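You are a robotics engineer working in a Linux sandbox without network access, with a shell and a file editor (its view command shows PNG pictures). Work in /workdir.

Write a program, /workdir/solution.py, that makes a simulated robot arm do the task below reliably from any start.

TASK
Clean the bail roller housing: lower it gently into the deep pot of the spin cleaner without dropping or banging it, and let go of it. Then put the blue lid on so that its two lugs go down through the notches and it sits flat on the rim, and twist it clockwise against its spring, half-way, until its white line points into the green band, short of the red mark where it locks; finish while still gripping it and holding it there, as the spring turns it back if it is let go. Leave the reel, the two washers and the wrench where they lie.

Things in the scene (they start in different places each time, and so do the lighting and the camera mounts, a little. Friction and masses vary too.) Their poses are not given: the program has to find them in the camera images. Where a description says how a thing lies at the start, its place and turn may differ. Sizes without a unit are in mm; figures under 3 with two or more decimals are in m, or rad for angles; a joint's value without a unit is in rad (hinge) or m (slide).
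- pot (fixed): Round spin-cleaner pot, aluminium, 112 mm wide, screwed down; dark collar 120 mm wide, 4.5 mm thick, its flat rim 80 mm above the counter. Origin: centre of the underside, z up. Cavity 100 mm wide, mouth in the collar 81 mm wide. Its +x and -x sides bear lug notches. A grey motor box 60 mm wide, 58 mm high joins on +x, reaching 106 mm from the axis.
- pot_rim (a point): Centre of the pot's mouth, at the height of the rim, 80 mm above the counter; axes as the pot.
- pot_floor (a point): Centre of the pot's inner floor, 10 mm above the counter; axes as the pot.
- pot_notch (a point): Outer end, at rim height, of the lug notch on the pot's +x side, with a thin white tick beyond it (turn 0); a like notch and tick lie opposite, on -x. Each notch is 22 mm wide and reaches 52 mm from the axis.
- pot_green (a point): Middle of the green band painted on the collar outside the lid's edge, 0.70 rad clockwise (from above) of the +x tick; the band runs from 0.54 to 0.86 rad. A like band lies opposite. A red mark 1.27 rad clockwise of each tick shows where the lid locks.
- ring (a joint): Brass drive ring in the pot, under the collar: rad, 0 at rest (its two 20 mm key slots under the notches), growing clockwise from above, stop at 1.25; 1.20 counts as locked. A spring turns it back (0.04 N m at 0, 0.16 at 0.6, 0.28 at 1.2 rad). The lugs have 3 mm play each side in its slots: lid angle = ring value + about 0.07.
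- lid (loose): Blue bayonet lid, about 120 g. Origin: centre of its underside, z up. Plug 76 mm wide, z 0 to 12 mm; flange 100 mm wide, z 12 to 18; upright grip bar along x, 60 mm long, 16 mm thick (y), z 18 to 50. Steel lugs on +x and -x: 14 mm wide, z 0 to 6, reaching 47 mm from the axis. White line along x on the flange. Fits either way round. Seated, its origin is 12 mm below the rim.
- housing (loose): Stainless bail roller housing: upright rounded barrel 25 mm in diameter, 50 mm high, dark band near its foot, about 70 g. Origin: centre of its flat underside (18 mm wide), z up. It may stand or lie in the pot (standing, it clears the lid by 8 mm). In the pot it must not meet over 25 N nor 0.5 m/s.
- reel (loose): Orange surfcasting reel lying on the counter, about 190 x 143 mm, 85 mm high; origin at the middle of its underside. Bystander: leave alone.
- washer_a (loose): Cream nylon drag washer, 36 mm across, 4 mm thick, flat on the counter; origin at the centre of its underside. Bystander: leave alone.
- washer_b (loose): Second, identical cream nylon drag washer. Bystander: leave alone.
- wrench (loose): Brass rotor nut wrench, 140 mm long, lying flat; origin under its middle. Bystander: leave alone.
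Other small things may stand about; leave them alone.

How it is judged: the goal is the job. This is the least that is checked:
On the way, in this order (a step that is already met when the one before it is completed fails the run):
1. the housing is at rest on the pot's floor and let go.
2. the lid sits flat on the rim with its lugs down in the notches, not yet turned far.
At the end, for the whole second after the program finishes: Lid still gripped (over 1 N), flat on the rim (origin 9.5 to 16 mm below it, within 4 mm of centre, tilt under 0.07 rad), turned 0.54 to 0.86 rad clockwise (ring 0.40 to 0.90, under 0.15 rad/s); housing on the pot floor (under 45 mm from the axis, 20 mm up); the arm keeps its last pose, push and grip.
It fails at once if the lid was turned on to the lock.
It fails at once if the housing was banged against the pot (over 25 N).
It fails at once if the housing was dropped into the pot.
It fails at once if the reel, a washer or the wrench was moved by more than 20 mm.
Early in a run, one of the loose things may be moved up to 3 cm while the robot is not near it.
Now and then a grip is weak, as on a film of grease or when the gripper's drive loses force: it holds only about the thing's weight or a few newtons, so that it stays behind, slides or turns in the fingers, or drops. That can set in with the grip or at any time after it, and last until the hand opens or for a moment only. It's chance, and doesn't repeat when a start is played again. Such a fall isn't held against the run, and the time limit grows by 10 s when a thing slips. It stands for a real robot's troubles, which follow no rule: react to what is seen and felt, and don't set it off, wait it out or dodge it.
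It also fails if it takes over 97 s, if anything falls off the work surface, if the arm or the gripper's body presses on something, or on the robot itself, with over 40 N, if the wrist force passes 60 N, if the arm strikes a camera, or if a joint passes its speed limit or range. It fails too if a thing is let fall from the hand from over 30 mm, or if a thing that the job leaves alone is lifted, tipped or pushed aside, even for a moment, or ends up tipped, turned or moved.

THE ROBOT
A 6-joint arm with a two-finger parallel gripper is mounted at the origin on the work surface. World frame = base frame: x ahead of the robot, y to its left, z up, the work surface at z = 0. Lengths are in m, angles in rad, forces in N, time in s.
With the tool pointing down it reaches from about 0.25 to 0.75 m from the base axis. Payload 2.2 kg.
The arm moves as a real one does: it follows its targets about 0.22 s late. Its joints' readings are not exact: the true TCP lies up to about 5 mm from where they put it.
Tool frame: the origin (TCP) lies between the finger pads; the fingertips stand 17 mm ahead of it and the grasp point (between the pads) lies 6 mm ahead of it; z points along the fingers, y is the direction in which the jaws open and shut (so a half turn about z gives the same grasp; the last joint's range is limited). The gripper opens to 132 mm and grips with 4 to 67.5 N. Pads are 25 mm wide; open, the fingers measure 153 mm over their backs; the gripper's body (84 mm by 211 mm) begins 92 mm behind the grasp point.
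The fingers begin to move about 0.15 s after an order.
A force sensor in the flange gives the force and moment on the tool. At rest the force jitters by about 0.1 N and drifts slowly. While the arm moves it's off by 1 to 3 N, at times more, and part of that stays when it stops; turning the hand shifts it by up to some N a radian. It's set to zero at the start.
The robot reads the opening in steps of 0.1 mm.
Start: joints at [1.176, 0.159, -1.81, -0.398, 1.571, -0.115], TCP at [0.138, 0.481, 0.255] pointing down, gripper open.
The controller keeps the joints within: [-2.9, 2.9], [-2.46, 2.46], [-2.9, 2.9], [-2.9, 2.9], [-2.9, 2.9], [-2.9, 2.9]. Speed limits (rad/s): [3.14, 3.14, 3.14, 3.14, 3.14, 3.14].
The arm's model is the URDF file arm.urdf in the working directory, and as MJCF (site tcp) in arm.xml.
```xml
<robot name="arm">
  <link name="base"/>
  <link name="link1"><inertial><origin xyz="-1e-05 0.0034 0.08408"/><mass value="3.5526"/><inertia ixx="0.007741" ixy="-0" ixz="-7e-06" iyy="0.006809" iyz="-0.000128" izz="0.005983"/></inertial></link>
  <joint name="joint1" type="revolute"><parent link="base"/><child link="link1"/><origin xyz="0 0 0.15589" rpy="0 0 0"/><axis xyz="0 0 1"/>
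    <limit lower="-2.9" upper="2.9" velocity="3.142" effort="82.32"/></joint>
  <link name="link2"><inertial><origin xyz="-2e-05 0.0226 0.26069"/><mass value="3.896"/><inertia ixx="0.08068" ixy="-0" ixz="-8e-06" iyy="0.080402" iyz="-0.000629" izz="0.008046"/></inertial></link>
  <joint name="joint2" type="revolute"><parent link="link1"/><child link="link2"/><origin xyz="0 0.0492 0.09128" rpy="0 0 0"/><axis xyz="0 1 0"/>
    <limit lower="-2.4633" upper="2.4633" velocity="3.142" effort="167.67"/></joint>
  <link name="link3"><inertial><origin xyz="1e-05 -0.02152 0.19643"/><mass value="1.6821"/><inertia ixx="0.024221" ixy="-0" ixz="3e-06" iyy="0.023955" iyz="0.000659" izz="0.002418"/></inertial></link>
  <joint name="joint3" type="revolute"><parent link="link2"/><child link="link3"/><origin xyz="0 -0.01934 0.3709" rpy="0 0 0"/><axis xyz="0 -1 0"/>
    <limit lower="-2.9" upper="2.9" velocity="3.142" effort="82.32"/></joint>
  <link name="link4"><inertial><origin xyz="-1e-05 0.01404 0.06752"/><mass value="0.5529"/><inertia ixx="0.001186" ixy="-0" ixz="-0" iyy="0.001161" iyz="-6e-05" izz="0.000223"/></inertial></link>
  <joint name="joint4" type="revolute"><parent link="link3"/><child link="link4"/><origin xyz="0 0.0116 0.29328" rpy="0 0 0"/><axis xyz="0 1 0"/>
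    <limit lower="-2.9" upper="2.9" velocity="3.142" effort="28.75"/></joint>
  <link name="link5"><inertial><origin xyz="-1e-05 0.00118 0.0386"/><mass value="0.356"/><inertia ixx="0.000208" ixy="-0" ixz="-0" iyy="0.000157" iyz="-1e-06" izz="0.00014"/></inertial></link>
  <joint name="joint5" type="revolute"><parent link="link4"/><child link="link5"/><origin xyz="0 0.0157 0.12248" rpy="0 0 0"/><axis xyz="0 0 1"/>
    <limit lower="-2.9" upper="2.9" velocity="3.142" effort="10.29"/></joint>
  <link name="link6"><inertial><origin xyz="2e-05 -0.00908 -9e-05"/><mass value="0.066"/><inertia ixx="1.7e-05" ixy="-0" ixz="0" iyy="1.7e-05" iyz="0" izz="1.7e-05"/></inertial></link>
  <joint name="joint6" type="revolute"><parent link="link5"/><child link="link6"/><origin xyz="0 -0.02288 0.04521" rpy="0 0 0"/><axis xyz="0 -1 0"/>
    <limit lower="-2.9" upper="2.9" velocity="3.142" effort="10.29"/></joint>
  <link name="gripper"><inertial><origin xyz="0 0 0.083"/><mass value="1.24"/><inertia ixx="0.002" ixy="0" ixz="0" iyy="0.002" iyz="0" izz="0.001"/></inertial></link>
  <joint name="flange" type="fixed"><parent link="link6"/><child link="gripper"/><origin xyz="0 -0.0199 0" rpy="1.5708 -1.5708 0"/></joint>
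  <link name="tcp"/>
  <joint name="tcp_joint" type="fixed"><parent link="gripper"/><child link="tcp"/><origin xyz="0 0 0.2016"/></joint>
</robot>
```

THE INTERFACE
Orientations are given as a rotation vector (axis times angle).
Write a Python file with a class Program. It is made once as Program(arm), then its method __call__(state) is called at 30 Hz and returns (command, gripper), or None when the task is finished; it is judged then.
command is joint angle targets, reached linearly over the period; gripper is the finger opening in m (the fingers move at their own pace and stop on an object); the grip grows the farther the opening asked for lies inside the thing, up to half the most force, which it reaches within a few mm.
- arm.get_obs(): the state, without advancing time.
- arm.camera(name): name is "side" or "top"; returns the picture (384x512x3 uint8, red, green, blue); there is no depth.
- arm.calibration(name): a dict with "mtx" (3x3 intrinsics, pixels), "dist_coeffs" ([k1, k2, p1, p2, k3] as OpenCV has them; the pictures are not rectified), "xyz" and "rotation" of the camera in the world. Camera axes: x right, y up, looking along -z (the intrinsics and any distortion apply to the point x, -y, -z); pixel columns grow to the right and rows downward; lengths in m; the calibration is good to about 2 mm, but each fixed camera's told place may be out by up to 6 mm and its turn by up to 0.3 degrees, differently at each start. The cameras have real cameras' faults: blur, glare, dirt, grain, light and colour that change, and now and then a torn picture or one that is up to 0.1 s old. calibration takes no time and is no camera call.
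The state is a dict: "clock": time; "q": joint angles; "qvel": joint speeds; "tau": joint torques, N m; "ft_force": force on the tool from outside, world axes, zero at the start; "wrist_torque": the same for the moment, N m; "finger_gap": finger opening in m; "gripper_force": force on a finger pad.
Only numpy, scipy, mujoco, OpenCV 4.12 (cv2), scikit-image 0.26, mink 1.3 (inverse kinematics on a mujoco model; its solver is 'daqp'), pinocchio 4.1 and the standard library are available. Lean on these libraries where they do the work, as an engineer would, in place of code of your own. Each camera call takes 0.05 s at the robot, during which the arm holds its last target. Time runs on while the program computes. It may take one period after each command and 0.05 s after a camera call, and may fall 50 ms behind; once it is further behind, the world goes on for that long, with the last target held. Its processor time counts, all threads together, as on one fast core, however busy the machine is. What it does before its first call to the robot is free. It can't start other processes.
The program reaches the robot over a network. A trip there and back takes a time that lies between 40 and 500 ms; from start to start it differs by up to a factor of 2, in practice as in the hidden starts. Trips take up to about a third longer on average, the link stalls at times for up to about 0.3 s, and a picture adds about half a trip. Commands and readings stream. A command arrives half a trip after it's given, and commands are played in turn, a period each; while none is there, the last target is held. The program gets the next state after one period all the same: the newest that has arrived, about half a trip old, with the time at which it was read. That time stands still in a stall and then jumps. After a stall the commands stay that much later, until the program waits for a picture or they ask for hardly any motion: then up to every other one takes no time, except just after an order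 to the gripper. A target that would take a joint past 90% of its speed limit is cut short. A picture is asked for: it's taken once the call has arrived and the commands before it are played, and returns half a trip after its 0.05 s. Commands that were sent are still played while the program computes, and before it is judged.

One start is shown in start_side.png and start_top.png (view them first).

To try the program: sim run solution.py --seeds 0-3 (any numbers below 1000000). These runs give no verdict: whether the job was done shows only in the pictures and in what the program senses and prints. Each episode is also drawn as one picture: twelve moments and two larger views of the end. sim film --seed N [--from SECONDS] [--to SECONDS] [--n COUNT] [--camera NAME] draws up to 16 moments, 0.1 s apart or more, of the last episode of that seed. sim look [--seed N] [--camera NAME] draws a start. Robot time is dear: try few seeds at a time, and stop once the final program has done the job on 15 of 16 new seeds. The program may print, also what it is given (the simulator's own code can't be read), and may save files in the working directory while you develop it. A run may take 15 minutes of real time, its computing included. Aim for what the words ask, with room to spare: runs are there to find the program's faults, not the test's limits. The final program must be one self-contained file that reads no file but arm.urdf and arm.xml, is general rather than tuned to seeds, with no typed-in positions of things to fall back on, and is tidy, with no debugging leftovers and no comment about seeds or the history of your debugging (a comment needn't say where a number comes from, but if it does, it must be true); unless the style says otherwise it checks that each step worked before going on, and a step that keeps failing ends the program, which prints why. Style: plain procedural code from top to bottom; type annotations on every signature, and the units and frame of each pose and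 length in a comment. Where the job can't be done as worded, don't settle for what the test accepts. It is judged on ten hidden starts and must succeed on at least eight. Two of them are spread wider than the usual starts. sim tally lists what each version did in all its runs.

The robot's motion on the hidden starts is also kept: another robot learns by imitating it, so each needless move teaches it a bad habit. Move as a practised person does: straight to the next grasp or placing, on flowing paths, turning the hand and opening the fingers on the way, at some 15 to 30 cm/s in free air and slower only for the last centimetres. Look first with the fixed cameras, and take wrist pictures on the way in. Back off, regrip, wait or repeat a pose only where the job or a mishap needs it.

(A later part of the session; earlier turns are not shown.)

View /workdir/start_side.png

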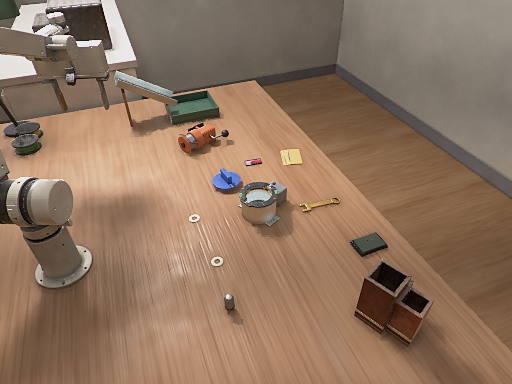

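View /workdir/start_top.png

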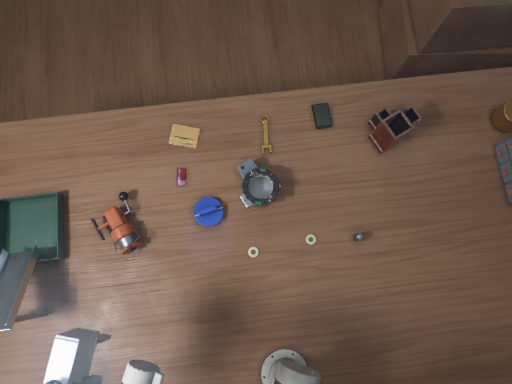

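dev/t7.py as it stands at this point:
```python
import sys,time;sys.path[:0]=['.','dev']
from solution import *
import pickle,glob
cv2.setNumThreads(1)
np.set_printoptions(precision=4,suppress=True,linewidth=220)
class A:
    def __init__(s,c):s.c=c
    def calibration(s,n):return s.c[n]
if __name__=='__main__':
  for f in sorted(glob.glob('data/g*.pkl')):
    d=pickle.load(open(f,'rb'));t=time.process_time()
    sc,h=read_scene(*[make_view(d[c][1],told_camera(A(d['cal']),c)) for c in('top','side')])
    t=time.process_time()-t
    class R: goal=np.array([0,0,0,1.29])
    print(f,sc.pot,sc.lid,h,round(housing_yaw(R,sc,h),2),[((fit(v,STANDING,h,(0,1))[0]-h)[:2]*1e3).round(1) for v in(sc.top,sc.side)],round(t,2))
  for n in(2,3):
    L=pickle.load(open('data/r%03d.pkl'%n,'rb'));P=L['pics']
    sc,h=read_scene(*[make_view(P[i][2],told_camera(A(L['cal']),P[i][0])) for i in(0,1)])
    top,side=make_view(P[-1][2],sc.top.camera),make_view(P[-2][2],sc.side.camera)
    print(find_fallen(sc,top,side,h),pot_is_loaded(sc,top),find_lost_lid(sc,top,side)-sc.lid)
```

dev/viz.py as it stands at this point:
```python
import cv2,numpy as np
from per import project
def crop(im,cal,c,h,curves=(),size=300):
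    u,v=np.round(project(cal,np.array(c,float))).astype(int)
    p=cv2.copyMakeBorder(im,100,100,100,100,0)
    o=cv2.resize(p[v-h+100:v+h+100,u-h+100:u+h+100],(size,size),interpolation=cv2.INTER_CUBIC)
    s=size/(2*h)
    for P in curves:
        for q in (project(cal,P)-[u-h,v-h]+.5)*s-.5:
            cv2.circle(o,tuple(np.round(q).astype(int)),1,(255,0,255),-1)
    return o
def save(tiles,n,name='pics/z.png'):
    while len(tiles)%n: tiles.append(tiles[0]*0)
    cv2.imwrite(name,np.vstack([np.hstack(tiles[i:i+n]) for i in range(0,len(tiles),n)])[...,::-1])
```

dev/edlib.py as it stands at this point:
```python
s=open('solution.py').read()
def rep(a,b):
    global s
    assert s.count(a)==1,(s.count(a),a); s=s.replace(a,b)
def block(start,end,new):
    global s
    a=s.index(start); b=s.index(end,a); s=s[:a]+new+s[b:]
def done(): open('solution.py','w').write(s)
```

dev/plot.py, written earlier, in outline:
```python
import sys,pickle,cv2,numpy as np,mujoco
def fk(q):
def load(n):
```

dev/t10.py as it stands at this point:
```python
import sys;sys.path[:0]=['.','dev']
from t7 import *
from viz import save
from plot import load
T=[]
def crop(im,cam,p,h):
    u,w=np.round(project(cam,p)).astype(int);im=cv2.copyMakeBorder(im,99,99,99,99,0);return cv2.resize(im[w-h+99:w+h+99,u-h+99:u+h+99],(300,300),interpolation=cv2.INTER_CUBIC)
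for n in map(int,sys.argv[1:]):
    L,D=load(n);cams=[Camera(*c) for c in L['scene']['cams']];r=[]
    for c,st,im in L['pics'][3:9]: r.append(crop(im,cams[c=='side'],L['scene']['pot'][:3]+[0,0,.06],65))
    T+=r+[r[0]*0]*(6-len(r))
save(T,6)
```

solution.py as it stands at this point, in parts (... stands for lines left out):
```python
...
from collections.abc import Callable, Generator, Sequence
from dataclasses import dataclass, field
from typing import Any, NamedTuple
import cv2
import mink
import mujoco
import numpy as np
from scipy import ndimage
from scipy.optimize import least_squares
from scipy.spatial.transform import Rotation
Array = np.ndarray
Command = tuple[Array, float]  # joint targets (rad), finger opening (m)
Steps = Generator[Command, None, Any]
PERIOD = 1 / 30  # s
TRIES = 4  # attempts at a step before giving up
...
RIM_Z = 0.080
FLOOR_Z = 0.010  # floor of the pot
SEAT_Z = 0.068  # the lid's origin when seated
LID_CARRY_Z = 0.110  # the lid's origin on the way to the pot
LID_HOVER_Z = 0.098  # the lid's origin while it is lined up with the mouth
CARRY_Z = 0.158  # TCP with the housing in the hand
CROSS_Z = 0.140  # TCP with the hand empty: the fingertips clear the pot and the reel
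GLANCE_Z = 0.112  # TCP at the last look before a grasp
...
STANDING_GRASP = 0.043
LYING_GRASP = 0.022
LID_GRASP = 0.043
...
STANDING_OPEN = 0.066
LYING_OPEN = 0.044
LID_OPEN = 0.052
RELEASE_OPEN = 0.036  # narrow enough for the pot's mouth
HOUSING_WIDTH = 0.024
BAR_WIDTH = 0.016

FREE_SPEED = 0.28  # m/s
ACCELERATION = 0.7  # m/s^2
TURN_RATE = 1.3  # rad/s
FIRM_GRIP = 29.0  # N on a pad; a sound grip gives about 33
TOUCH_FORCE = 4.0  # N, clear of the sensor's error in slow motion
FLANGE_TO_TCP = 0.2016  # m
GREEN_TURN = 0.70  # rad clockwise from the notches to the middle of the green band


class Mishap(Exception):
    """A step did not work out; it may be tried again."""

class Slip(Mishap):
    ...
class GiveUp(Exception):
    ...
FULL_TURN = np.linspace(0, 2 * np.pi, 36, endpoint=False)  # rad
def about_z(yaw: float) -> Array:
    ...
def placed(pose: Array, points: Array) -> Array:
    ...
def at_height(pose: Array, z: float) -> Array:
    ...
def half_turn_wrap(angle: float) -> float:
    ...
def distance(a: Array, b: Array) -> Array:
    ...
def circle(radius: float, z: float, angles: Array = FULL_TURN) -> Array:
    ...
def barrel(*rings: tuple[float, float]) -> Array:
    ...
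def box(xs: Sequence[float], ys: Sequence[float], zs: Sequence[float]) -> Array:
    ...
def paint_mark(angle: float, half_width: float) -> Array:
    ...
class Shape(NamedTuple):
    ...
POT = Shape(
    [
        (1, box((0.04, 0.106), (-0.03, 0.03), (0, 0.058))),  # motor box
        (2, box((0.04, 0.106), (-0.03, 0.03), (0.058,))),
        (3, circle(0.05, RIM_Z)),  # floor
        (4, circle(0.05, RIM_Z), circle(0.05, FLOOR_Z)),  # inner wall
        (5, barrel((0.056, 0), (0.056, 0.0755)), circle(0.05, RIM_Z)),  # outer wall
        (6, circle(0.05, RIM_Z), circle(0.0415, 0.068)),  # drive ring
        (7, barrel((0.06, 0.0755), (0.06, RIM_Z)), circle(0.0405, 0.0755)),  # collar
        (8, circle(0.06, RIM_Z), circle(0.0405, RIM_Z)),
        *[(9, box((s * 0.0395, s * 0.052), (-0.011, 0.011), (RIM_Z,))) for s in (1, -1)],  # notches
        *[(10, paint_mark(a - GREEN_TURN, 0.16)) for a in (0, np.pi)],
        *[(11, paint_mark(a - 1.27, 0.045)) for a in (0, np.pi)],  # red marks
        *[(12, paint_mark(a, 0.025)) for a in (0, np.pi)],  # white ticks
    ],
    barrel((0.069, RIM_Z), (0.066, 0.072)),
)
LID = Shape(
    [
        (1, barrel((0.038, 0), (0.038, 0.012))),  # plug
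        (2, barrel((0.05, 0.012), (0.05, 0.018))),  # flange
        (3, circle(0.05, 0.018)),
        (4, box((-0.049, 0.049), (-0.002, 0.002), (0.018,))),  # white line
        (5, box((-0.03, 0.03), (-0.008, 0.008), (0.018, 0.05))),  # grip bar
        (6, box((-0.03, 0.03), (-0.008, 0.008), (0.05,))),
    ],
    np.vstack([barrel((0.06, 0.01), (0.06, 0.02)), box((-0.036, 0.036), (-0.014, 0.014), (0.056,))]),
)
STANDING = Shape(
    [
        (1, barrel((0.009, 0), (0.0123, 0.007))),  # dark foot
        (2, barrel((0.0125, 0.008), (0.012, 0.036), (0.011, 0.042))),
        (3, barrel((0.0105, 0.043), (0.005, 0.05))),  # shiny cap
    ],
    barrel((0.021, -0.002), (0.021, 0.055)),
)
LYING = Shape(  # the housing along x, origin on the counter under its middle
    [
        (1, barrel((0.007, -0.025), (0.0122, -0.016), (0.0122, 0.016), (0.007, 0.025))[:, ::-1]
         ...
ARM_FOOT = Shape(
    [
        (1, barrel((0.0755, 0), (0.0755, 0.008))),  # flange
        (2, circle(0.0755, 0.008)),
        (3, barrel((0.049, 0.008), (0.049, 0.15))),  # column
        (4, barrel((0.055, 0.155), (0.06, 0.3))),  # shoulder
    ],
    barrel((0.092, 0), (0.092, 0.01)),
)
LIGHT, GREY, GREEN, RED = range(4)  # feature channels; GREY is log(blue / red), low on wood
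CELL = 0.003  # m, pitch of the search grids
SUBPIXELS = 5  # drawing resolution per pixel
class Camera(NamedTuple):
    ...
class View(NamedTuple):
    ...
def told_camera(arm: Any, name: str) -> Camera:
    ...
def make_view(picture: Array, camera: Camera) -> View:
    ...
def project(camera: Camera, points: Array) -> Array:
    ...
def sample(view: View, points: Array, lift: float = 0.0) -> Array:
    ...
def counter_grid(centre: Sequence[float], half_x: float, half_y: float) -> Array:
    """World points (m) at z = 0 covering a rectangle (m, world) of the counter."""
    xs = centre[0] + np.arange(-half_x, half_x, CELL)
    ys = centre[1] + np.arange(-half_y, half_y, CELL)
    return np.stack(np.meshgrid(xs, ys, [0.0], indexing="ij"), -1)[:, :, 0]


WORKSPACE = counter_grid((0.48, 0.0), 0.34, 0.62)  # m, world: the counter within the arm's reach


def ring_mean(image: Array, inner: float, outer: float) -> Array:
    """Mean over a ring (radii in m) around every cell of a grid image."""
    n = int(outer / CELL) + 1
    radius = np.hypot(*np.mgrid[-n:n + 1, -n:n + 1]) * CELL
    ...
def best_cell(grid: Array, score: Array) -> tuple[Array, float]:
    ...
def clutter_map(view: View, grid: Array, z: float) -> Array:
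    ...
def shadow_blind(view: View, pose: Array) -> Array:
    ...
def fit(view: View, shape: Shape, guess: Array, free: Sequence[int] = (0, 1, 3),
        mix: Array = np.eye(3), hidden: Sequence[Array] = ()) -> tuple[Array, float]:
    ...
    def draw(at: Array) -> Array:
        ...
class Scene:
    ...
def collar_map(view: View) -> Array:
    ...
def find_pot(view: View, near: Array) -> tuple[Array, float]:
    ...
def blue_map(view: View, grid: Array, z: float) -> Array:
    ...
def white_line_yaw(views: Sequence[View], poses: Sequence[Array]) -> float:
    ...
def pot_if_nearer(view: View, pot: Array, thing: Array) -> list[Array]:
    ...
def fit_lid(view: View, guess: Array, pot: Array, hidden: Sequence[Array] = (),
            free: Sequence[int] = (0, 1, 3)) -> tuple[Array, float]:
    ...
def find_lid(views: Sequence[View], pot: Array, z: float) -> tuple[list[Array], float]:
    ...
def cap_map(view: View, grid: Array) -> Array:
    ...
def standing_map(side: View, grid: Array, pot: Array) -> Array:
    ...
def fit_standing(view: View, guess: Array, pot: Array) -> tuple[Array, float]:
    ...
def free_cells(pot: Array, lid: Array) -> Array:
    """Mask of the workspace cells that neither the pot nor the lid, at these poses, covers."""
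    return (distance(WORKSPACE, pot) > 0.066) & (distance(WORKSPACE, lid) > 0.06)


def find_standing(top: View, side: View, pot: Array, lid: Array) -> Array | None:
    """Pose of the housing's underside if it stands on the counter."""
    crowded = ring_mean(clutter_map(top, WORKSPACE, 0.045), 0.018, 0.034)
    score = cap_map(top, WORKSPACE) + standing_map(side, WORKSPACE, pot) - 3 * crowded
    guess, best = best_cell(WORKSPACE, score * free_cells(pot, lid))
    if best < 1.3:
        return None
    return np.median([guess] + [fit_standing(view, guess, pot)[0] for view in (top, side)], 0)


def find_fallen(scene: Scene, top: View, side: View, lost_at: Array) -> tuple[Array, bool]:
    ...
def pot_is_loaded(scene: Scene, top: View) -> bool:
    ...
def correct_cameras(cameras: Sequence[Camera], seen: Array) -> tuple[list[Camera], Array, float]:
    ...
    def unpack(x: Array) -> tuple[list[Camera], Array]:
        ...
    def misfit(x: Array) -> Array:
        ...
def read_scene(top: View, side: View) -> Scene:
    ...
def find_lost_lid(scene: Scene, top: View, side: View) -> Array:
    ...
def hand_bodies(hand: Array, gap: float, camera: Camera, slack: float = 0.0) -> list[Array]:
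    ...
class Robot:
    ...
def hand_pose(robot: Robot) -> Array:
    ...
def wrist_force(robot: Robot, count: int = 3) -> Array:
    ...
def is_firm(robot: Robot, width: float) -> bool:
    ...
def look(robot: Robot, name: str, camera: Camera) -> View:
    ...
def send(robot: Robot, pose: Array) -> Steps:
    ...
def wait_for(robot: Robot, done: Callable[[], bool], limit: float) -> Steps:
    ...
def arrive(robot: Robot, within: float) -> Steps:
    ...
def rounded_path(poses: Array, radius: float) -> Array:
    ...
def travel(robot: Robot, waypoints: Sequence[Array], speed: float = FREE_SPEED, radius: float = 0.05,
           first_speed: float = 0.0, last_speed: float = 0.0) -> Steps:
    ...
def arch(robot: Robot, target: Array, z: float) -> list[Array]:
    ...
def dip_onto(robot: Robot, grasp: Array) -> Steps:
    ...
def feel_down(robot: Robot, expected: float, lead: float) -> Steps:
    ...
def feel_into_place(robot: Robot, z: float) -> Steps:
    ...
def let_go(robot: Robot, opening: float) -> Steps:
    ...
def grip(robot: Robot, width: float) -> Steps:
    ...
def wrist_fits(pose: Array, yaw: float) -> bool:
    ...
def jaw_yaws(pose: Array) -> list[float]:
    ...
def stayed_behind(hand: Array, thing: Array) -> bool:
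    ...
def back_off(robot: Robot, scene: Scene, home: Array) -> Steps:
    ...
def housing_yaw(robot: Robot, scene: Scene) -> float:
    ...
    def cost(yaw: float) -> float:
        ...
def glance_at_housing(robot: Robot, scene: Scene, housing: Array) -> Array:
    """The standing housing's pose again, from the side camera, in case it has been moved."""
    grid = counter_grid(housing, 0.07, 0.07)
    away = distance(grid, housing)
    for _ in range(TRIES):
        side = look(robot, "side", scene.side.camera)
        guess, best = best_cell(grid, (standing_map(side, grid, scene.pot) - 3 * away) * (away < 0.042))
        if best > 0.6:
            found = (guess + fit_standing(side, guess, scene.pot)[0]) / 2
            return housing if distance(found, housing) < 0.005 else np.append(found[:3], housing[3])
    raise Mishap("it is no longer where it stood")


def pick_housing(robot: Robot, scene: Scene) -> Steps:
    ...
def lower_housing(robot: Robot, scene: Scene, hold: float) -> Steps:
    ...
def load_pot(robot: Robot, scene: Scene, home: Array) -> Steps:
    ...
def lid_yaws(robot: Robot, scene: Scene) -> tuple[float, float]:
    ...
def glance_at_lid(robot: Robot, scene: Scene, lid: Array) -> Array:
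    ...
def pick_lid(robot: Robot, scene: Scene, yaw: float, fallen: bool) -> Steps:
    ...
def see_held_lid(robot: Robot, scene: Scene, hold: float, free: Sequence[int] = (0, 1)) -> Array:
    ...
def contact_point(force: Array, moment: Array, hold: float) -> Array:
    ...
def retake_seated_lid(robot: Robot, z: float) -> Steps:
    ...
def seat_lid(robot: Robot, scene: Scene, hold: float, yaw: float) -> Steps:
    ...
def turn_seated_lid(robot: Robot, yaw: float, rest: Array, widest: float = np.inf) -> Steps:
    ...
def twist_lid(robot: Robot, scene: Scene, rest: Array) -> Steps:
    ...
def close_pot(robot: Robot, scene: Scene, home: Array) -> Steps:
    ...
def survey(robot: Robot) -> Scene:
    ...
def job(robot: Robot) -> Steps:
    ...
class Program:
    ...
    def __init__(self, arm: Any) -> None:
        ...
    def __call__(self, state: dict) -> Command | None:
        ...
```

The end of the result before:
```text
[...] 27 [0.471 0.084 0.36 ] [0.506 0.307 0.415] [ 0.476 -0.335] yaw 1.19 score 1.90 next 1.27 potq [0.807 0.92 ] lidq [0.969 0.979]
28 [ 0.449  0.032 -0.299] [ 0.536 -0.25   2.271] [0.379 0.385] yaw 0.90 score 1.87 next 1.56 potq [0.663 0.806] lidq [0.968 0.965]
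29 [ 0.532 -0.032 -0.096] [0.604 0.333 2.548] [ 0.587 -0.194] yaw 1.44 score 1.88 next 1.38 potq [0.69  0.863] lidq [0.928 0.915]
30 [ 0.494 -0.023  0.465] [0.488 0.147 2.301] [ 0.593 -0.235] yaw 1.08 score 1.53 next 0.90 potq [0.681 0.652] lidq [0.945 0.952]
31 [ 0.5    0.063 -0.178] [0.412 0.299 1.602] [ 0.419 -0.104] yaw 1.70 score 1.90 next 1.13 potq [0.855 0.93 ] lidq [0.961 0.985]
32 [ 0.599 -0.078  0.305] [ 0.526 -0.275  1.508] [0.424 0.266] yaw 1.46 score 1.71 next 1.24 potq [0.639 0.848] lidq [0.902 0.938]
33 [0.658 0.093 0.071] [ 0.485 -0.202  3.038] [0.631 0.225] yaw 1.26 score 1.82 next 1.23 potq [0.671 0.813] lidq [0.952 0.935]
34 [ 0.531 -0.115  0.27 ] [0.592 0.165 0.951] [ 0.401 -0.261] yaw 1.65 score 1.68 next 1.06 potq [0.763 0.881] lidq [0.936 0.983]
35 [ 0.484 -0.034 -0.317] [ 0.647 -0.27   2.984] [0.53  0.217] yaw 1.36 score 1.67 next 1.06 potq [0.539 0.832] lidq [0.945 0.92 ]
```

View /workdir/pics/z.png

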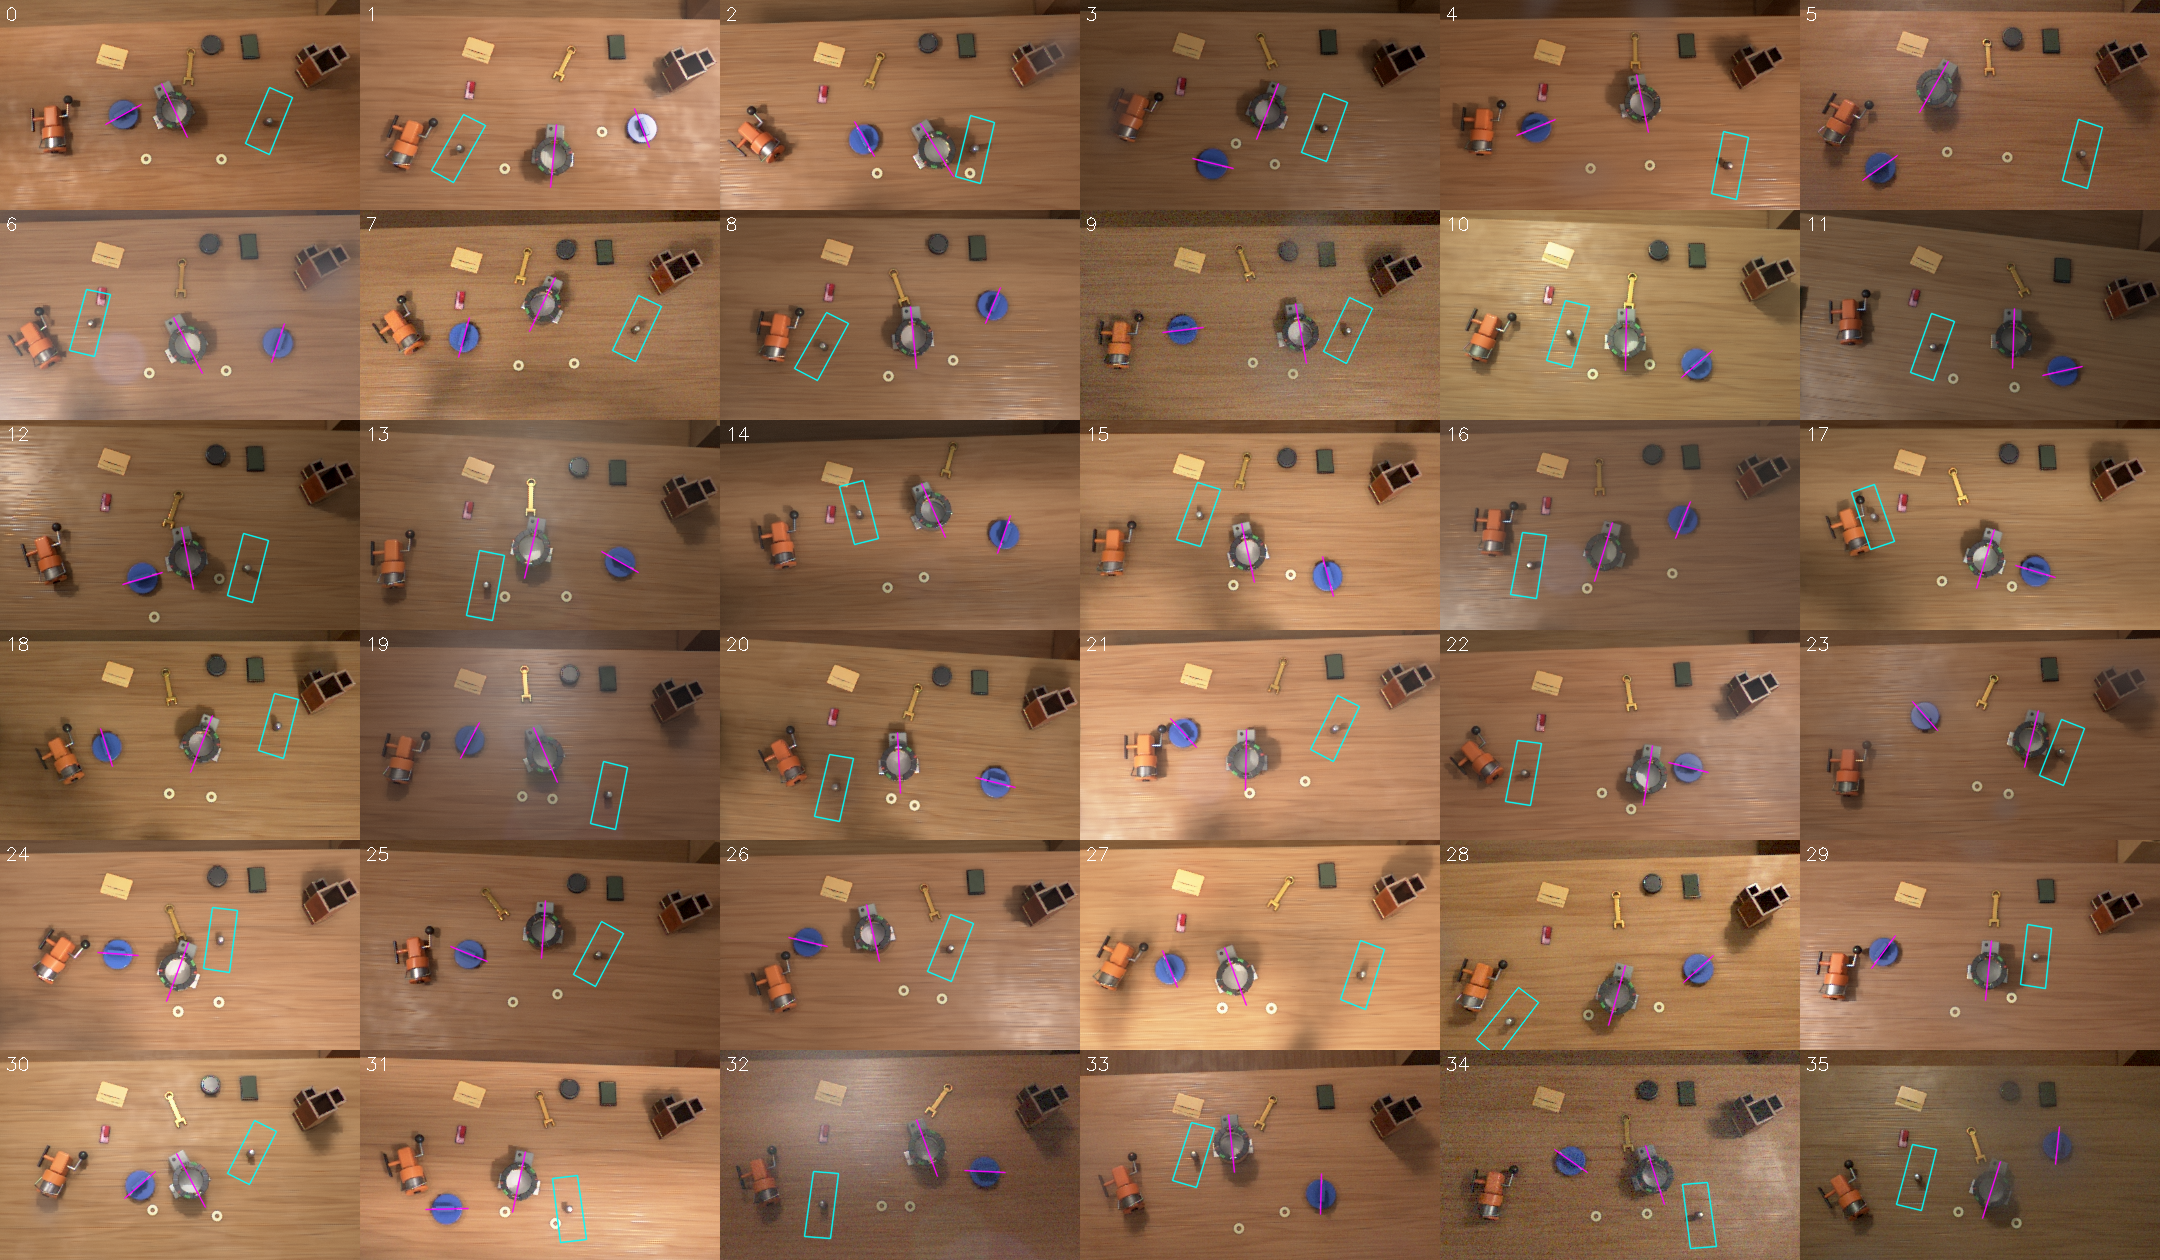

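```bash
cd /workdir; cat > dev/t12.py <<'E'
import sys;sys.path[:0]=['.','dev']
from t7 import *
from viz import save
import os
np.set_printoptions(precision=2)
if not os.path.exists('data/scenes.pk'):
    S=[]
    for f in sorted(glob.glob('data/h*.pkl'))+sorted(glob.glob('data/g*.pkl')):
        d=pickle.load(open(f,'rb'));S.append(read_scene(*[make_view(d[c][0],told_camera(A(d['cal']),c)) for c in('top','side')]))
    pickle.dump(S,open('data/scenes.pk','wb'))
S=pickle.load(open('data/scenes.pk','rb'))
def crop(v,p,h=16):
    u,w=np.round(project(v.camera,p)).astype(int);return cv2.resize(v.rgb[w-h:w+h,u-h:u+h].astype(np.uint8),(150,150),interpolation=cv2.INTER_CUBIC)
T=[];G=WORKSPACE;M=[]
for n,sc in enumerate(S):
    cl=clutter_map(sc.top,G,.045)
    c=[cap_map(sc.top,G),cap_map(sc.side,G),standing_map(sc.side,G,sc.pot)-cap_map(sc.side,G),ring_mean(cl,.018,.034),ring_mean(clutter_map(sc.side,G,.03),.025,.045)]
    s=(c[0]+c[1]+c[2]-3*c[3])*free_cells(sc.pot,sc.lid); far=distance(G,sc.housing)>.03
    i=np.unravel_index(np.argmax(s*~far),s.shape);j=np.unravel_index(np.argmax(s*far),s.shape)
    if s[i]<1.7 or s[j]>1.38:
        print(n,np.array([s[i]]+[x[i] for x in c]),G[j][:2],np.array([s[j]]+[x[j] for x in c]))
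        T+=[crop(v,G[k]+[0,0,.03]) for k in(i,j) for v in(sc.top,sc.side)]
save(T,12)
E
OPENBLAS_NUM_THREADS=1 python dev/t12.py
```

View /workdir/pics/z.png

```text
0 [1.87 0.72 0.67 0.6  0.04 0.03] [0.6 0.4] [1.45 0.73 0.67 0.59 0.18 0.3 ]
2 [1.94 0.73 0.68 0.6  0.02 0.02] [0.57 0.47] [1.47 0.66 0.65 0.56 0.13 0.23]
10 [1.63 0.66 0.46 0.56 0.02 0.04] [ 0.82 -0.11] [1.25 0.68 0.28 0.6  0.1  0.07]
11 [1.82 0.67 0.65 0.6  0.04 0.05] [0.61 0.42] [1.46 0.69 0.66 0.6  0.16 0.32]
12 [1.46 0.68 0.4  0.47 0.03 0.03] [ 0.82 -0.11] [1.16 0.7  0.35 0.47 0.12 0.1 ]
16 [1.65 0.59 0.66 0.6  0.07 0.03] [0.61 0.39] [1.45 0.7  0.66 0.56 0.16 0.26]
17 [1.84 0.68 0.68 0.6  0.04 0.13] [ 0.82 -0.11] [1.39 0.69 0.63 0.37 0.1  0.07]
24 [1.9  0.69 0.67 0.6  0.02 0.02] [ 0.82 -0.11] [1.42 0.66 0.61 0.49 0.11 0.09]
28 [1.87 0.71 0.68 0.6  0.04 0.07] [ 0.82 -0.11] [1.56 0.68 0.66 0.6  0.13 0.07]
29 [1.88 0.69 0.67 0.6  0.03 0.02] [0.57 0.42] [1.38 0.66 0.67 0.55 0.17 0.26]
30 [1.53 0.69 0.43 0.49 0.03 0.05] [0.47 0.42] [0.9  0.64 0.37 0.59 0.23 0.19]
34 [1.68 0.63 0.66 0.58 0.07 0.02] [ 0.82 -0.11] [1.06 0.67 0.55 0.33 0.16 0.11]
35 [1.67 0.68 0.52 0.6  0.04 0.04] [0.53 0.42] [1.06 0.6  0.43 0.37 0.11 0.13]
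36 [1.76 0.66 0.68 0.6  0.06 0.05] [0.52 0.44] [1.41 0.71 0.69 0.58 0.19 0.26]
```

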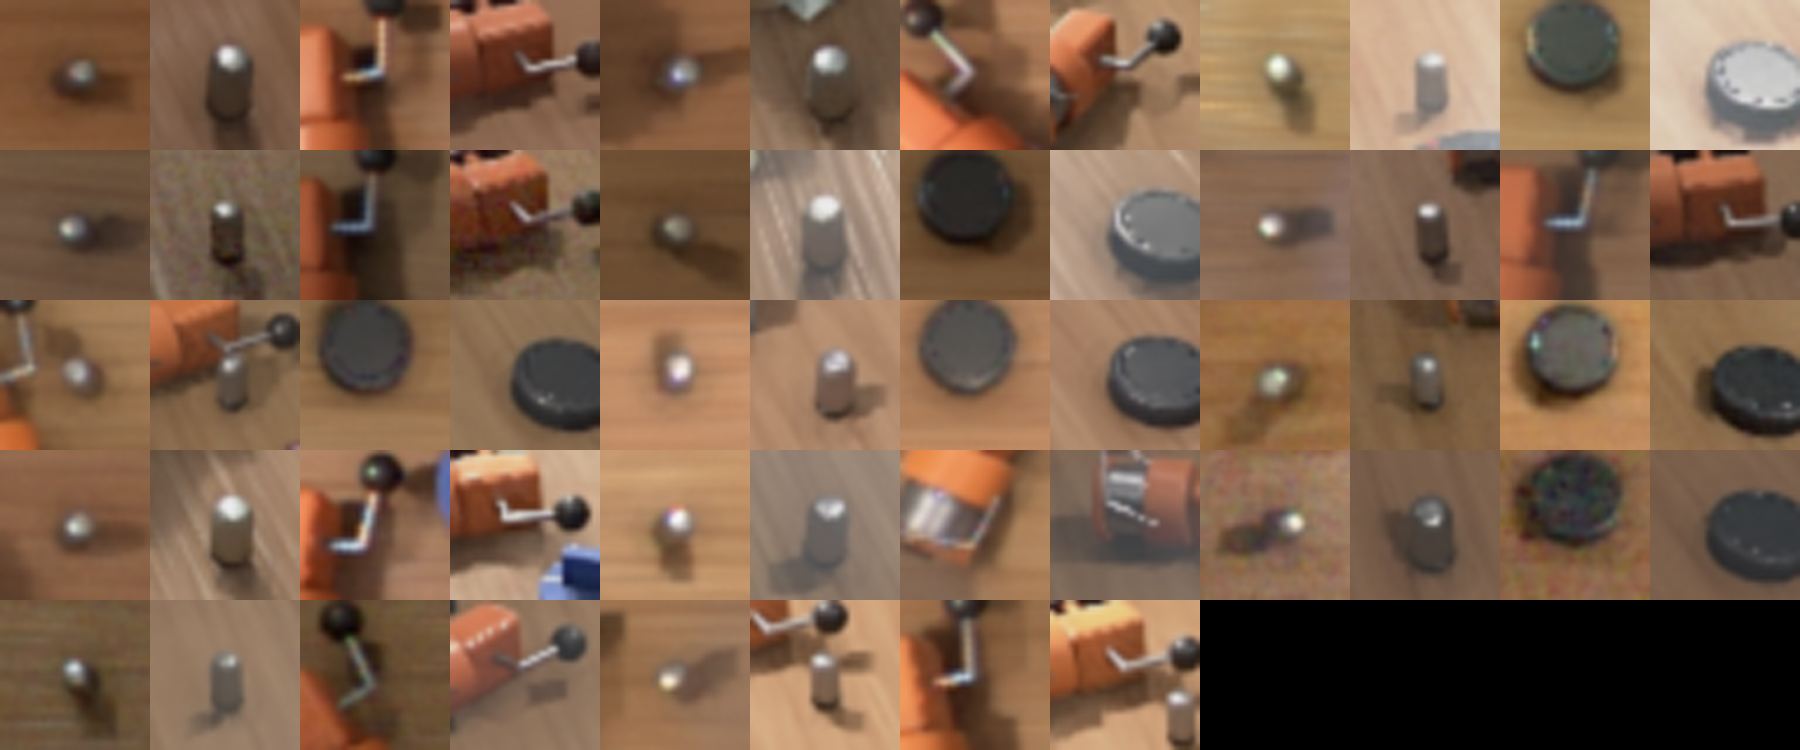

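```bash
cd /workdir; cat > dev/ed4.py <<'E'
from edlib import *
rep('''    """Mask of the workspace cells that neither the pot nor the lid, at these poses, covers."""
    return (distance''','''    """Mask of the cells within reach that neither the pot nor the lid, at these poses, covers."""
    return (distance(WORKSPACE, np.zeros(2)) < REACH) & (distance''')
rep("FLANGE_TO_TCP =","REACH = 0.77  # m from the base axis, with the fingers pointing down\nFLANGE_TO_TCP =")
rep("  # m, world: the counter within the arm's reach","  # m, world: the counter ahead of the arm")
rep('''    crowded = ring_mean(clutter_map(top, WORKSPACE, 0.045), 0.018, 0.034)
''','''    crowded = (4 * ring_mean(clutter_map(top, WORKSPACE, 0.045), 0.018, 0.034)
               + ring_mean(clutter_map(side, WORKSPACE, 0.03), 0.025, 0.045))
''')
rep("pot) - 3 * crowded","pot) - crowded")
rep("best < 1.3","best < 1.15")
rep('''    away = distance(grid, housing)
''','''    away = distance(grid, housing)  # m
    lookalikes = np.maximum(standing_map(scene.side, grid, scene.pot) - 0.5, 0) * (away > 0.01)
''')
rep('''        guess, best = best_cell(grid, (standing_map(side, grid, scene.pot) - 3 * away) * (away < 0.042))
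''','''        score = standing_map(side, grid, scene.pot) - lookalikes - 2 * away
        guess, best = best_cell(grid, score * (away < 0.042))
''')
done()
E
PYTHONPATH=dev python dev/ed4.py
sed -i 's/s=(c\[0\]+c\[1\]+c\[2\]-3\*c\[3\])/s=(c[0]+c[1]+c[2]-4*c[3]-c[4])/; s/s\[i\]<1.7 or s\[j\]>1.38/s[i]<1.55 or s[j]>1.0/' dev/t12.py; OPENBLAS_NUM_THREADS=1 python dev/t12.py
cat > dev/t13.py <<'E'
import sys;sys.path[:0]=['.','dev']
from t7 import *
import solution as S
from plot import load
np.set_printoptions(precision=1)
for n in range(5,80):
    try: L,D=load(n)
    except Exception: break
    P=L['pics'];cams=[Camera(*c) for c in L['scene']['cams']];s=L['scene']
    sc=Scene(make_view(P[0][2],cams[0]),make_view(P[1][2],cams[1]),s['pot'],s['lid'],s['h'])
    v=make_view(P[2][2],cams[1]);S.look=lambda *a:v
    g=counter_grid(s['h'],.07,.07)
    o=[n,(glance_at_housing(None,sc,s['h'])-s['h'])[:2]*1e3,round(float(standing_map(v,g,sc.pot).max()),2)]
    for c,st,im in P[3:]:
        if c=='top' and st['q'][0]>1:
            t=make_view(im,cams[0]);grid=counter_grid(sc.pot,.042,.042)
            ch=cv2.GaussianBlur((sample(t,grid,RIM_Z)-sample(sc.top,grid,RIM_Z))[...,0],(0,0),1)[distance(grid,sc.pot)<.038];o.append('mouth change %.2f'%np.ptp(ch))
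    print(*o)
E
python dev/t13.py
cat > dev/modes.py <<'E'
MODES={(.56,-.051):'h_pot',(.575,.011):'l_pot',(.467,.069):'h_edge',(.448,.165):'h_pot',(.629,.041):'h_mid'}
E
cat solution.py dev/note.py dev/modes.py dev/inject.py dev/wrap.py > exp4.py; for s in 1 3 6 8; do sim run exp4.py --seeds $s; done
```

```text
0 [1.8  0.72 0.67 0.6  0.04 0.03] [0.61 0.39] [1.01 0.64 0.69 0.37 0.11 0.24]
2 [1.89 0.73 0.68 0.6  0.02 0.02] [0.57 0.47] [1.11 0.66 0.65 0.56 0.13 0.23]
7 [1.81 0.67 0.67 0.6  0.03 0.02] [0.62 0.43] [1.01 0.62 0.67 0.49 0.15 0.19]
12 [1.39 0.68 0.4  0.47 0.03 0.03] [0.58 0.43] [0.72 0.59 0.29 0.18 0.07 0.05]
16 [1.55 0.59 0.66 0.6  0.07 0.03] [0.61 0.39] [1.03 0.7  0.66 0.56 0.16 0.26]
30 [1.46 0.69 0.43 0.49 0.03 0.05] [0.59 0.34] [ 0.75  0.68  0.49 -0.13  0.05  0.07]
36 [1.66 0.66 0.68 0.6  0.06 0.05] [0.58 0.45] [1.1  0.59 0.59 0.33 0.08 0.1 ]
38 [1.83 0.68 0.68 0.6  0.02 0.03] [0.59 0.37] [1.05 0.66 0.66 0.16 0.08 0.09]
40 [1.82 0.68 0.68 0.6  0.03 0.03] [0.6  0.47] [1.1  0.67 0.66 0.04 0.04 0.1 ]
5 [0. 0.] 1.28
6 [0. 0.] 1.28
7 [0. 0.] 1.26
8 [0. 0.] 1.27
9 [-8.7 17.3] 1.28
10 [ 18.2 -12.1] 1.27
11 [0. 0.] 1.28
12 [0. 0.] 1.27
13 [-10.2  20.4] 1.14
14 [17.4  5.1] 1.28
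15 [0. 0.] 1.28 mouth change 0.01
16 [0. 0.] 1.26 mouth change 0.80
17 [0. 0.] 1.27
18 [0. 0.] 1.27 mouth change 1.35
19 [-8.7 17.3] 1.28
20 [ 18.2 -12. ] 1.27
21 [0. 0.] 1.28
22 [0. 0.] 1.27 mouth change 1.24
seed 1: ran (23.86 s, 0.42 s of it while the program computed)
  peaks (forces smoothed over 0.04 s; joint_speed as a share of its limit): {'wrist_N': 7.72, 'joint_speed': 0.4}
  printed:
    pot [ 0.559 -0.05   0.     0.442] lid [ 0.604 -0.254  0.     1.611] h [0.589 0.134 0.    0.   ]
    MODE h_pot
       glance_at_housing t=3.5 [0. 0. 0. 0.]
    INJECT 5.9
    log 23
    Housing: it slipped out of the hand.
       glance_at_lid t=14.3 [0. 0. 0. 0.]
       see_held_lid t=18.3 [-0.91 -7.1  98.24  0.  ]
       feel t=20.8 -0.1 gap 0.015899999999999997 gf 33.8
       see_held_lid t=22.5 [ 0.93  0.19 68.   -0.69]
    Done: the housing is in the pot and the lid is held in the green band.
seed 1 drawn, picture: /workdir/pics/film_72_1.png
1 run
seed 3: ran (34.97 s, 0.58 s of it while the program computed)
  peaks (forces smoothed over 0.04 s; joint_speed as a share of its limit): {'wrist_N': 12.3, 'joint_speed': 0.38}
  printed:
    pot [0.576 0.011 0.    0.065] lid [ 0.6   -0.34   0.     1.526] h [0.494 0.196 0.    0.   ]
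    MODE l_pot
       glance_at_housing t=2.9 [0. 0. 0. 0.]
    log 24
       feel t=7.6 0.1 gap 0.0237 gf 33.8
       glance_at_lid t=10.1 [0. 0. 0. 0.]
    INJECT 13.6
       see_held_lid t=15.2 [ -5.27 -26.08 100.49  -0.  ]
    Lid: it hangs askew in the fingers.
       feel t=16.3 33.4 gap 0.0153 gf 34.2
       feel t=25.9 None gap 0.05204999999999999 gf 0.0
       see_held_lid t=27.7 [-0.34 -4.65 98.51 -0.  ]
       feel t=31.0 -0.2 gap 0.015899999999999997 gf 33.6
       see_held_lid t=31.2 [ 0.92  0.28 67.99 -0.  ]
    Lid: it has shifted in the fingers; taking it afresh in its seat.
       see_held_lid t=33.6 [ 0.87  1.8  68.   -0.67]
    Done: the housing is in the pot and the lid is held in the green band.
seed 3 drawn, picture: /workdir/pics/film_73_3.png
1 run
seed 6: ran (36.69 s, 0.6 s of it while the program computed)
  peaks (forces smoothed over 0.04 s; joint_speed as a share of its limit): {'wrist_N': 21.11, 'joint_speed': 0.34}
  printed:
    pot [ 0.467  0.069  0.    -0.121] lid [0.671 0.151 0.    1.083] h [ 0.503 -0.314  0.     0.   ]
    MODE h_edge
       glance_at_housing t=4.7 [0. 0. 0. 0.]
    log 25
    INJECT 7.6
    Housing: it slipped out of the hand.
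       feel t=21.7 None gap 0.043949999999999996 gf 0.0
       feel t=25.3 0.1 gap 0.0255 gf 32.1
       glance_at_lid t=27.5 [0. 0. 0. 0.]
       see_held_lid t=31.2 [ 4.68  2.12 97.97  0.  ]
       feel t=33.7 -0.4 gap 0.015899999999999997 gf 33.7
       see_held_lid t=35.4 [ 1.13  0.55 68.01 -0.65]
    Done: the housing is in the pot and the lid is held in the green band.
seed 6 drawn, picture: /workdir/pics/film_74_6.png
1 run
seed 8: ran (23.92 s, 0.36 s of it while the program computed)
  peaks (forces smoothed over 0.04 s; joint_speed as a share of its limit): {'wrist_N': 12.88, 'joint_speed': 0.37}
  printed:
    pot [0.448 0.165 0.    0.272] lid [0.681 0.145 0.    1.984] h [ 0.455 -0.199  0.     0.   ]
    MODE h_pot
       glance_at_housing t=4.2 [17.43  5.15  0.    0.  ]
    log 26
    INJECT 7.2
    Housing: it slipped out of the hand.
       glance_at_lid t=14.1 [0. 0. 0. 0.]
       see_held_lid t=18.3 [11.65 -3.47 97.95  0.  ]
       feel t=20.9 -0.4 gap 0.015899999999999997 gf 33.7
       see_held_lid t=22.6 [-0.75 -0.68 68.04 -0.66]
    Done: the housing is in the pot and the lid is held in the green band.
seed 8 drawn, picture: /workdir/pics/film_75_8.png
1 run
```

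```bash
cd /workdir; python dev/t13.py | tail -4; python dev/t10.py 23 25 26
```

View /workdir/pics/z.png

```text
23 [0. 0.] 1.27 mouth change 0.53
24 [0. 0.] 1.27 mouth change 1.14
25 [0. 0.] 1.28 mouth change 0.08
26 [17.4  5.1] 1.28 mouth change 0.56
```

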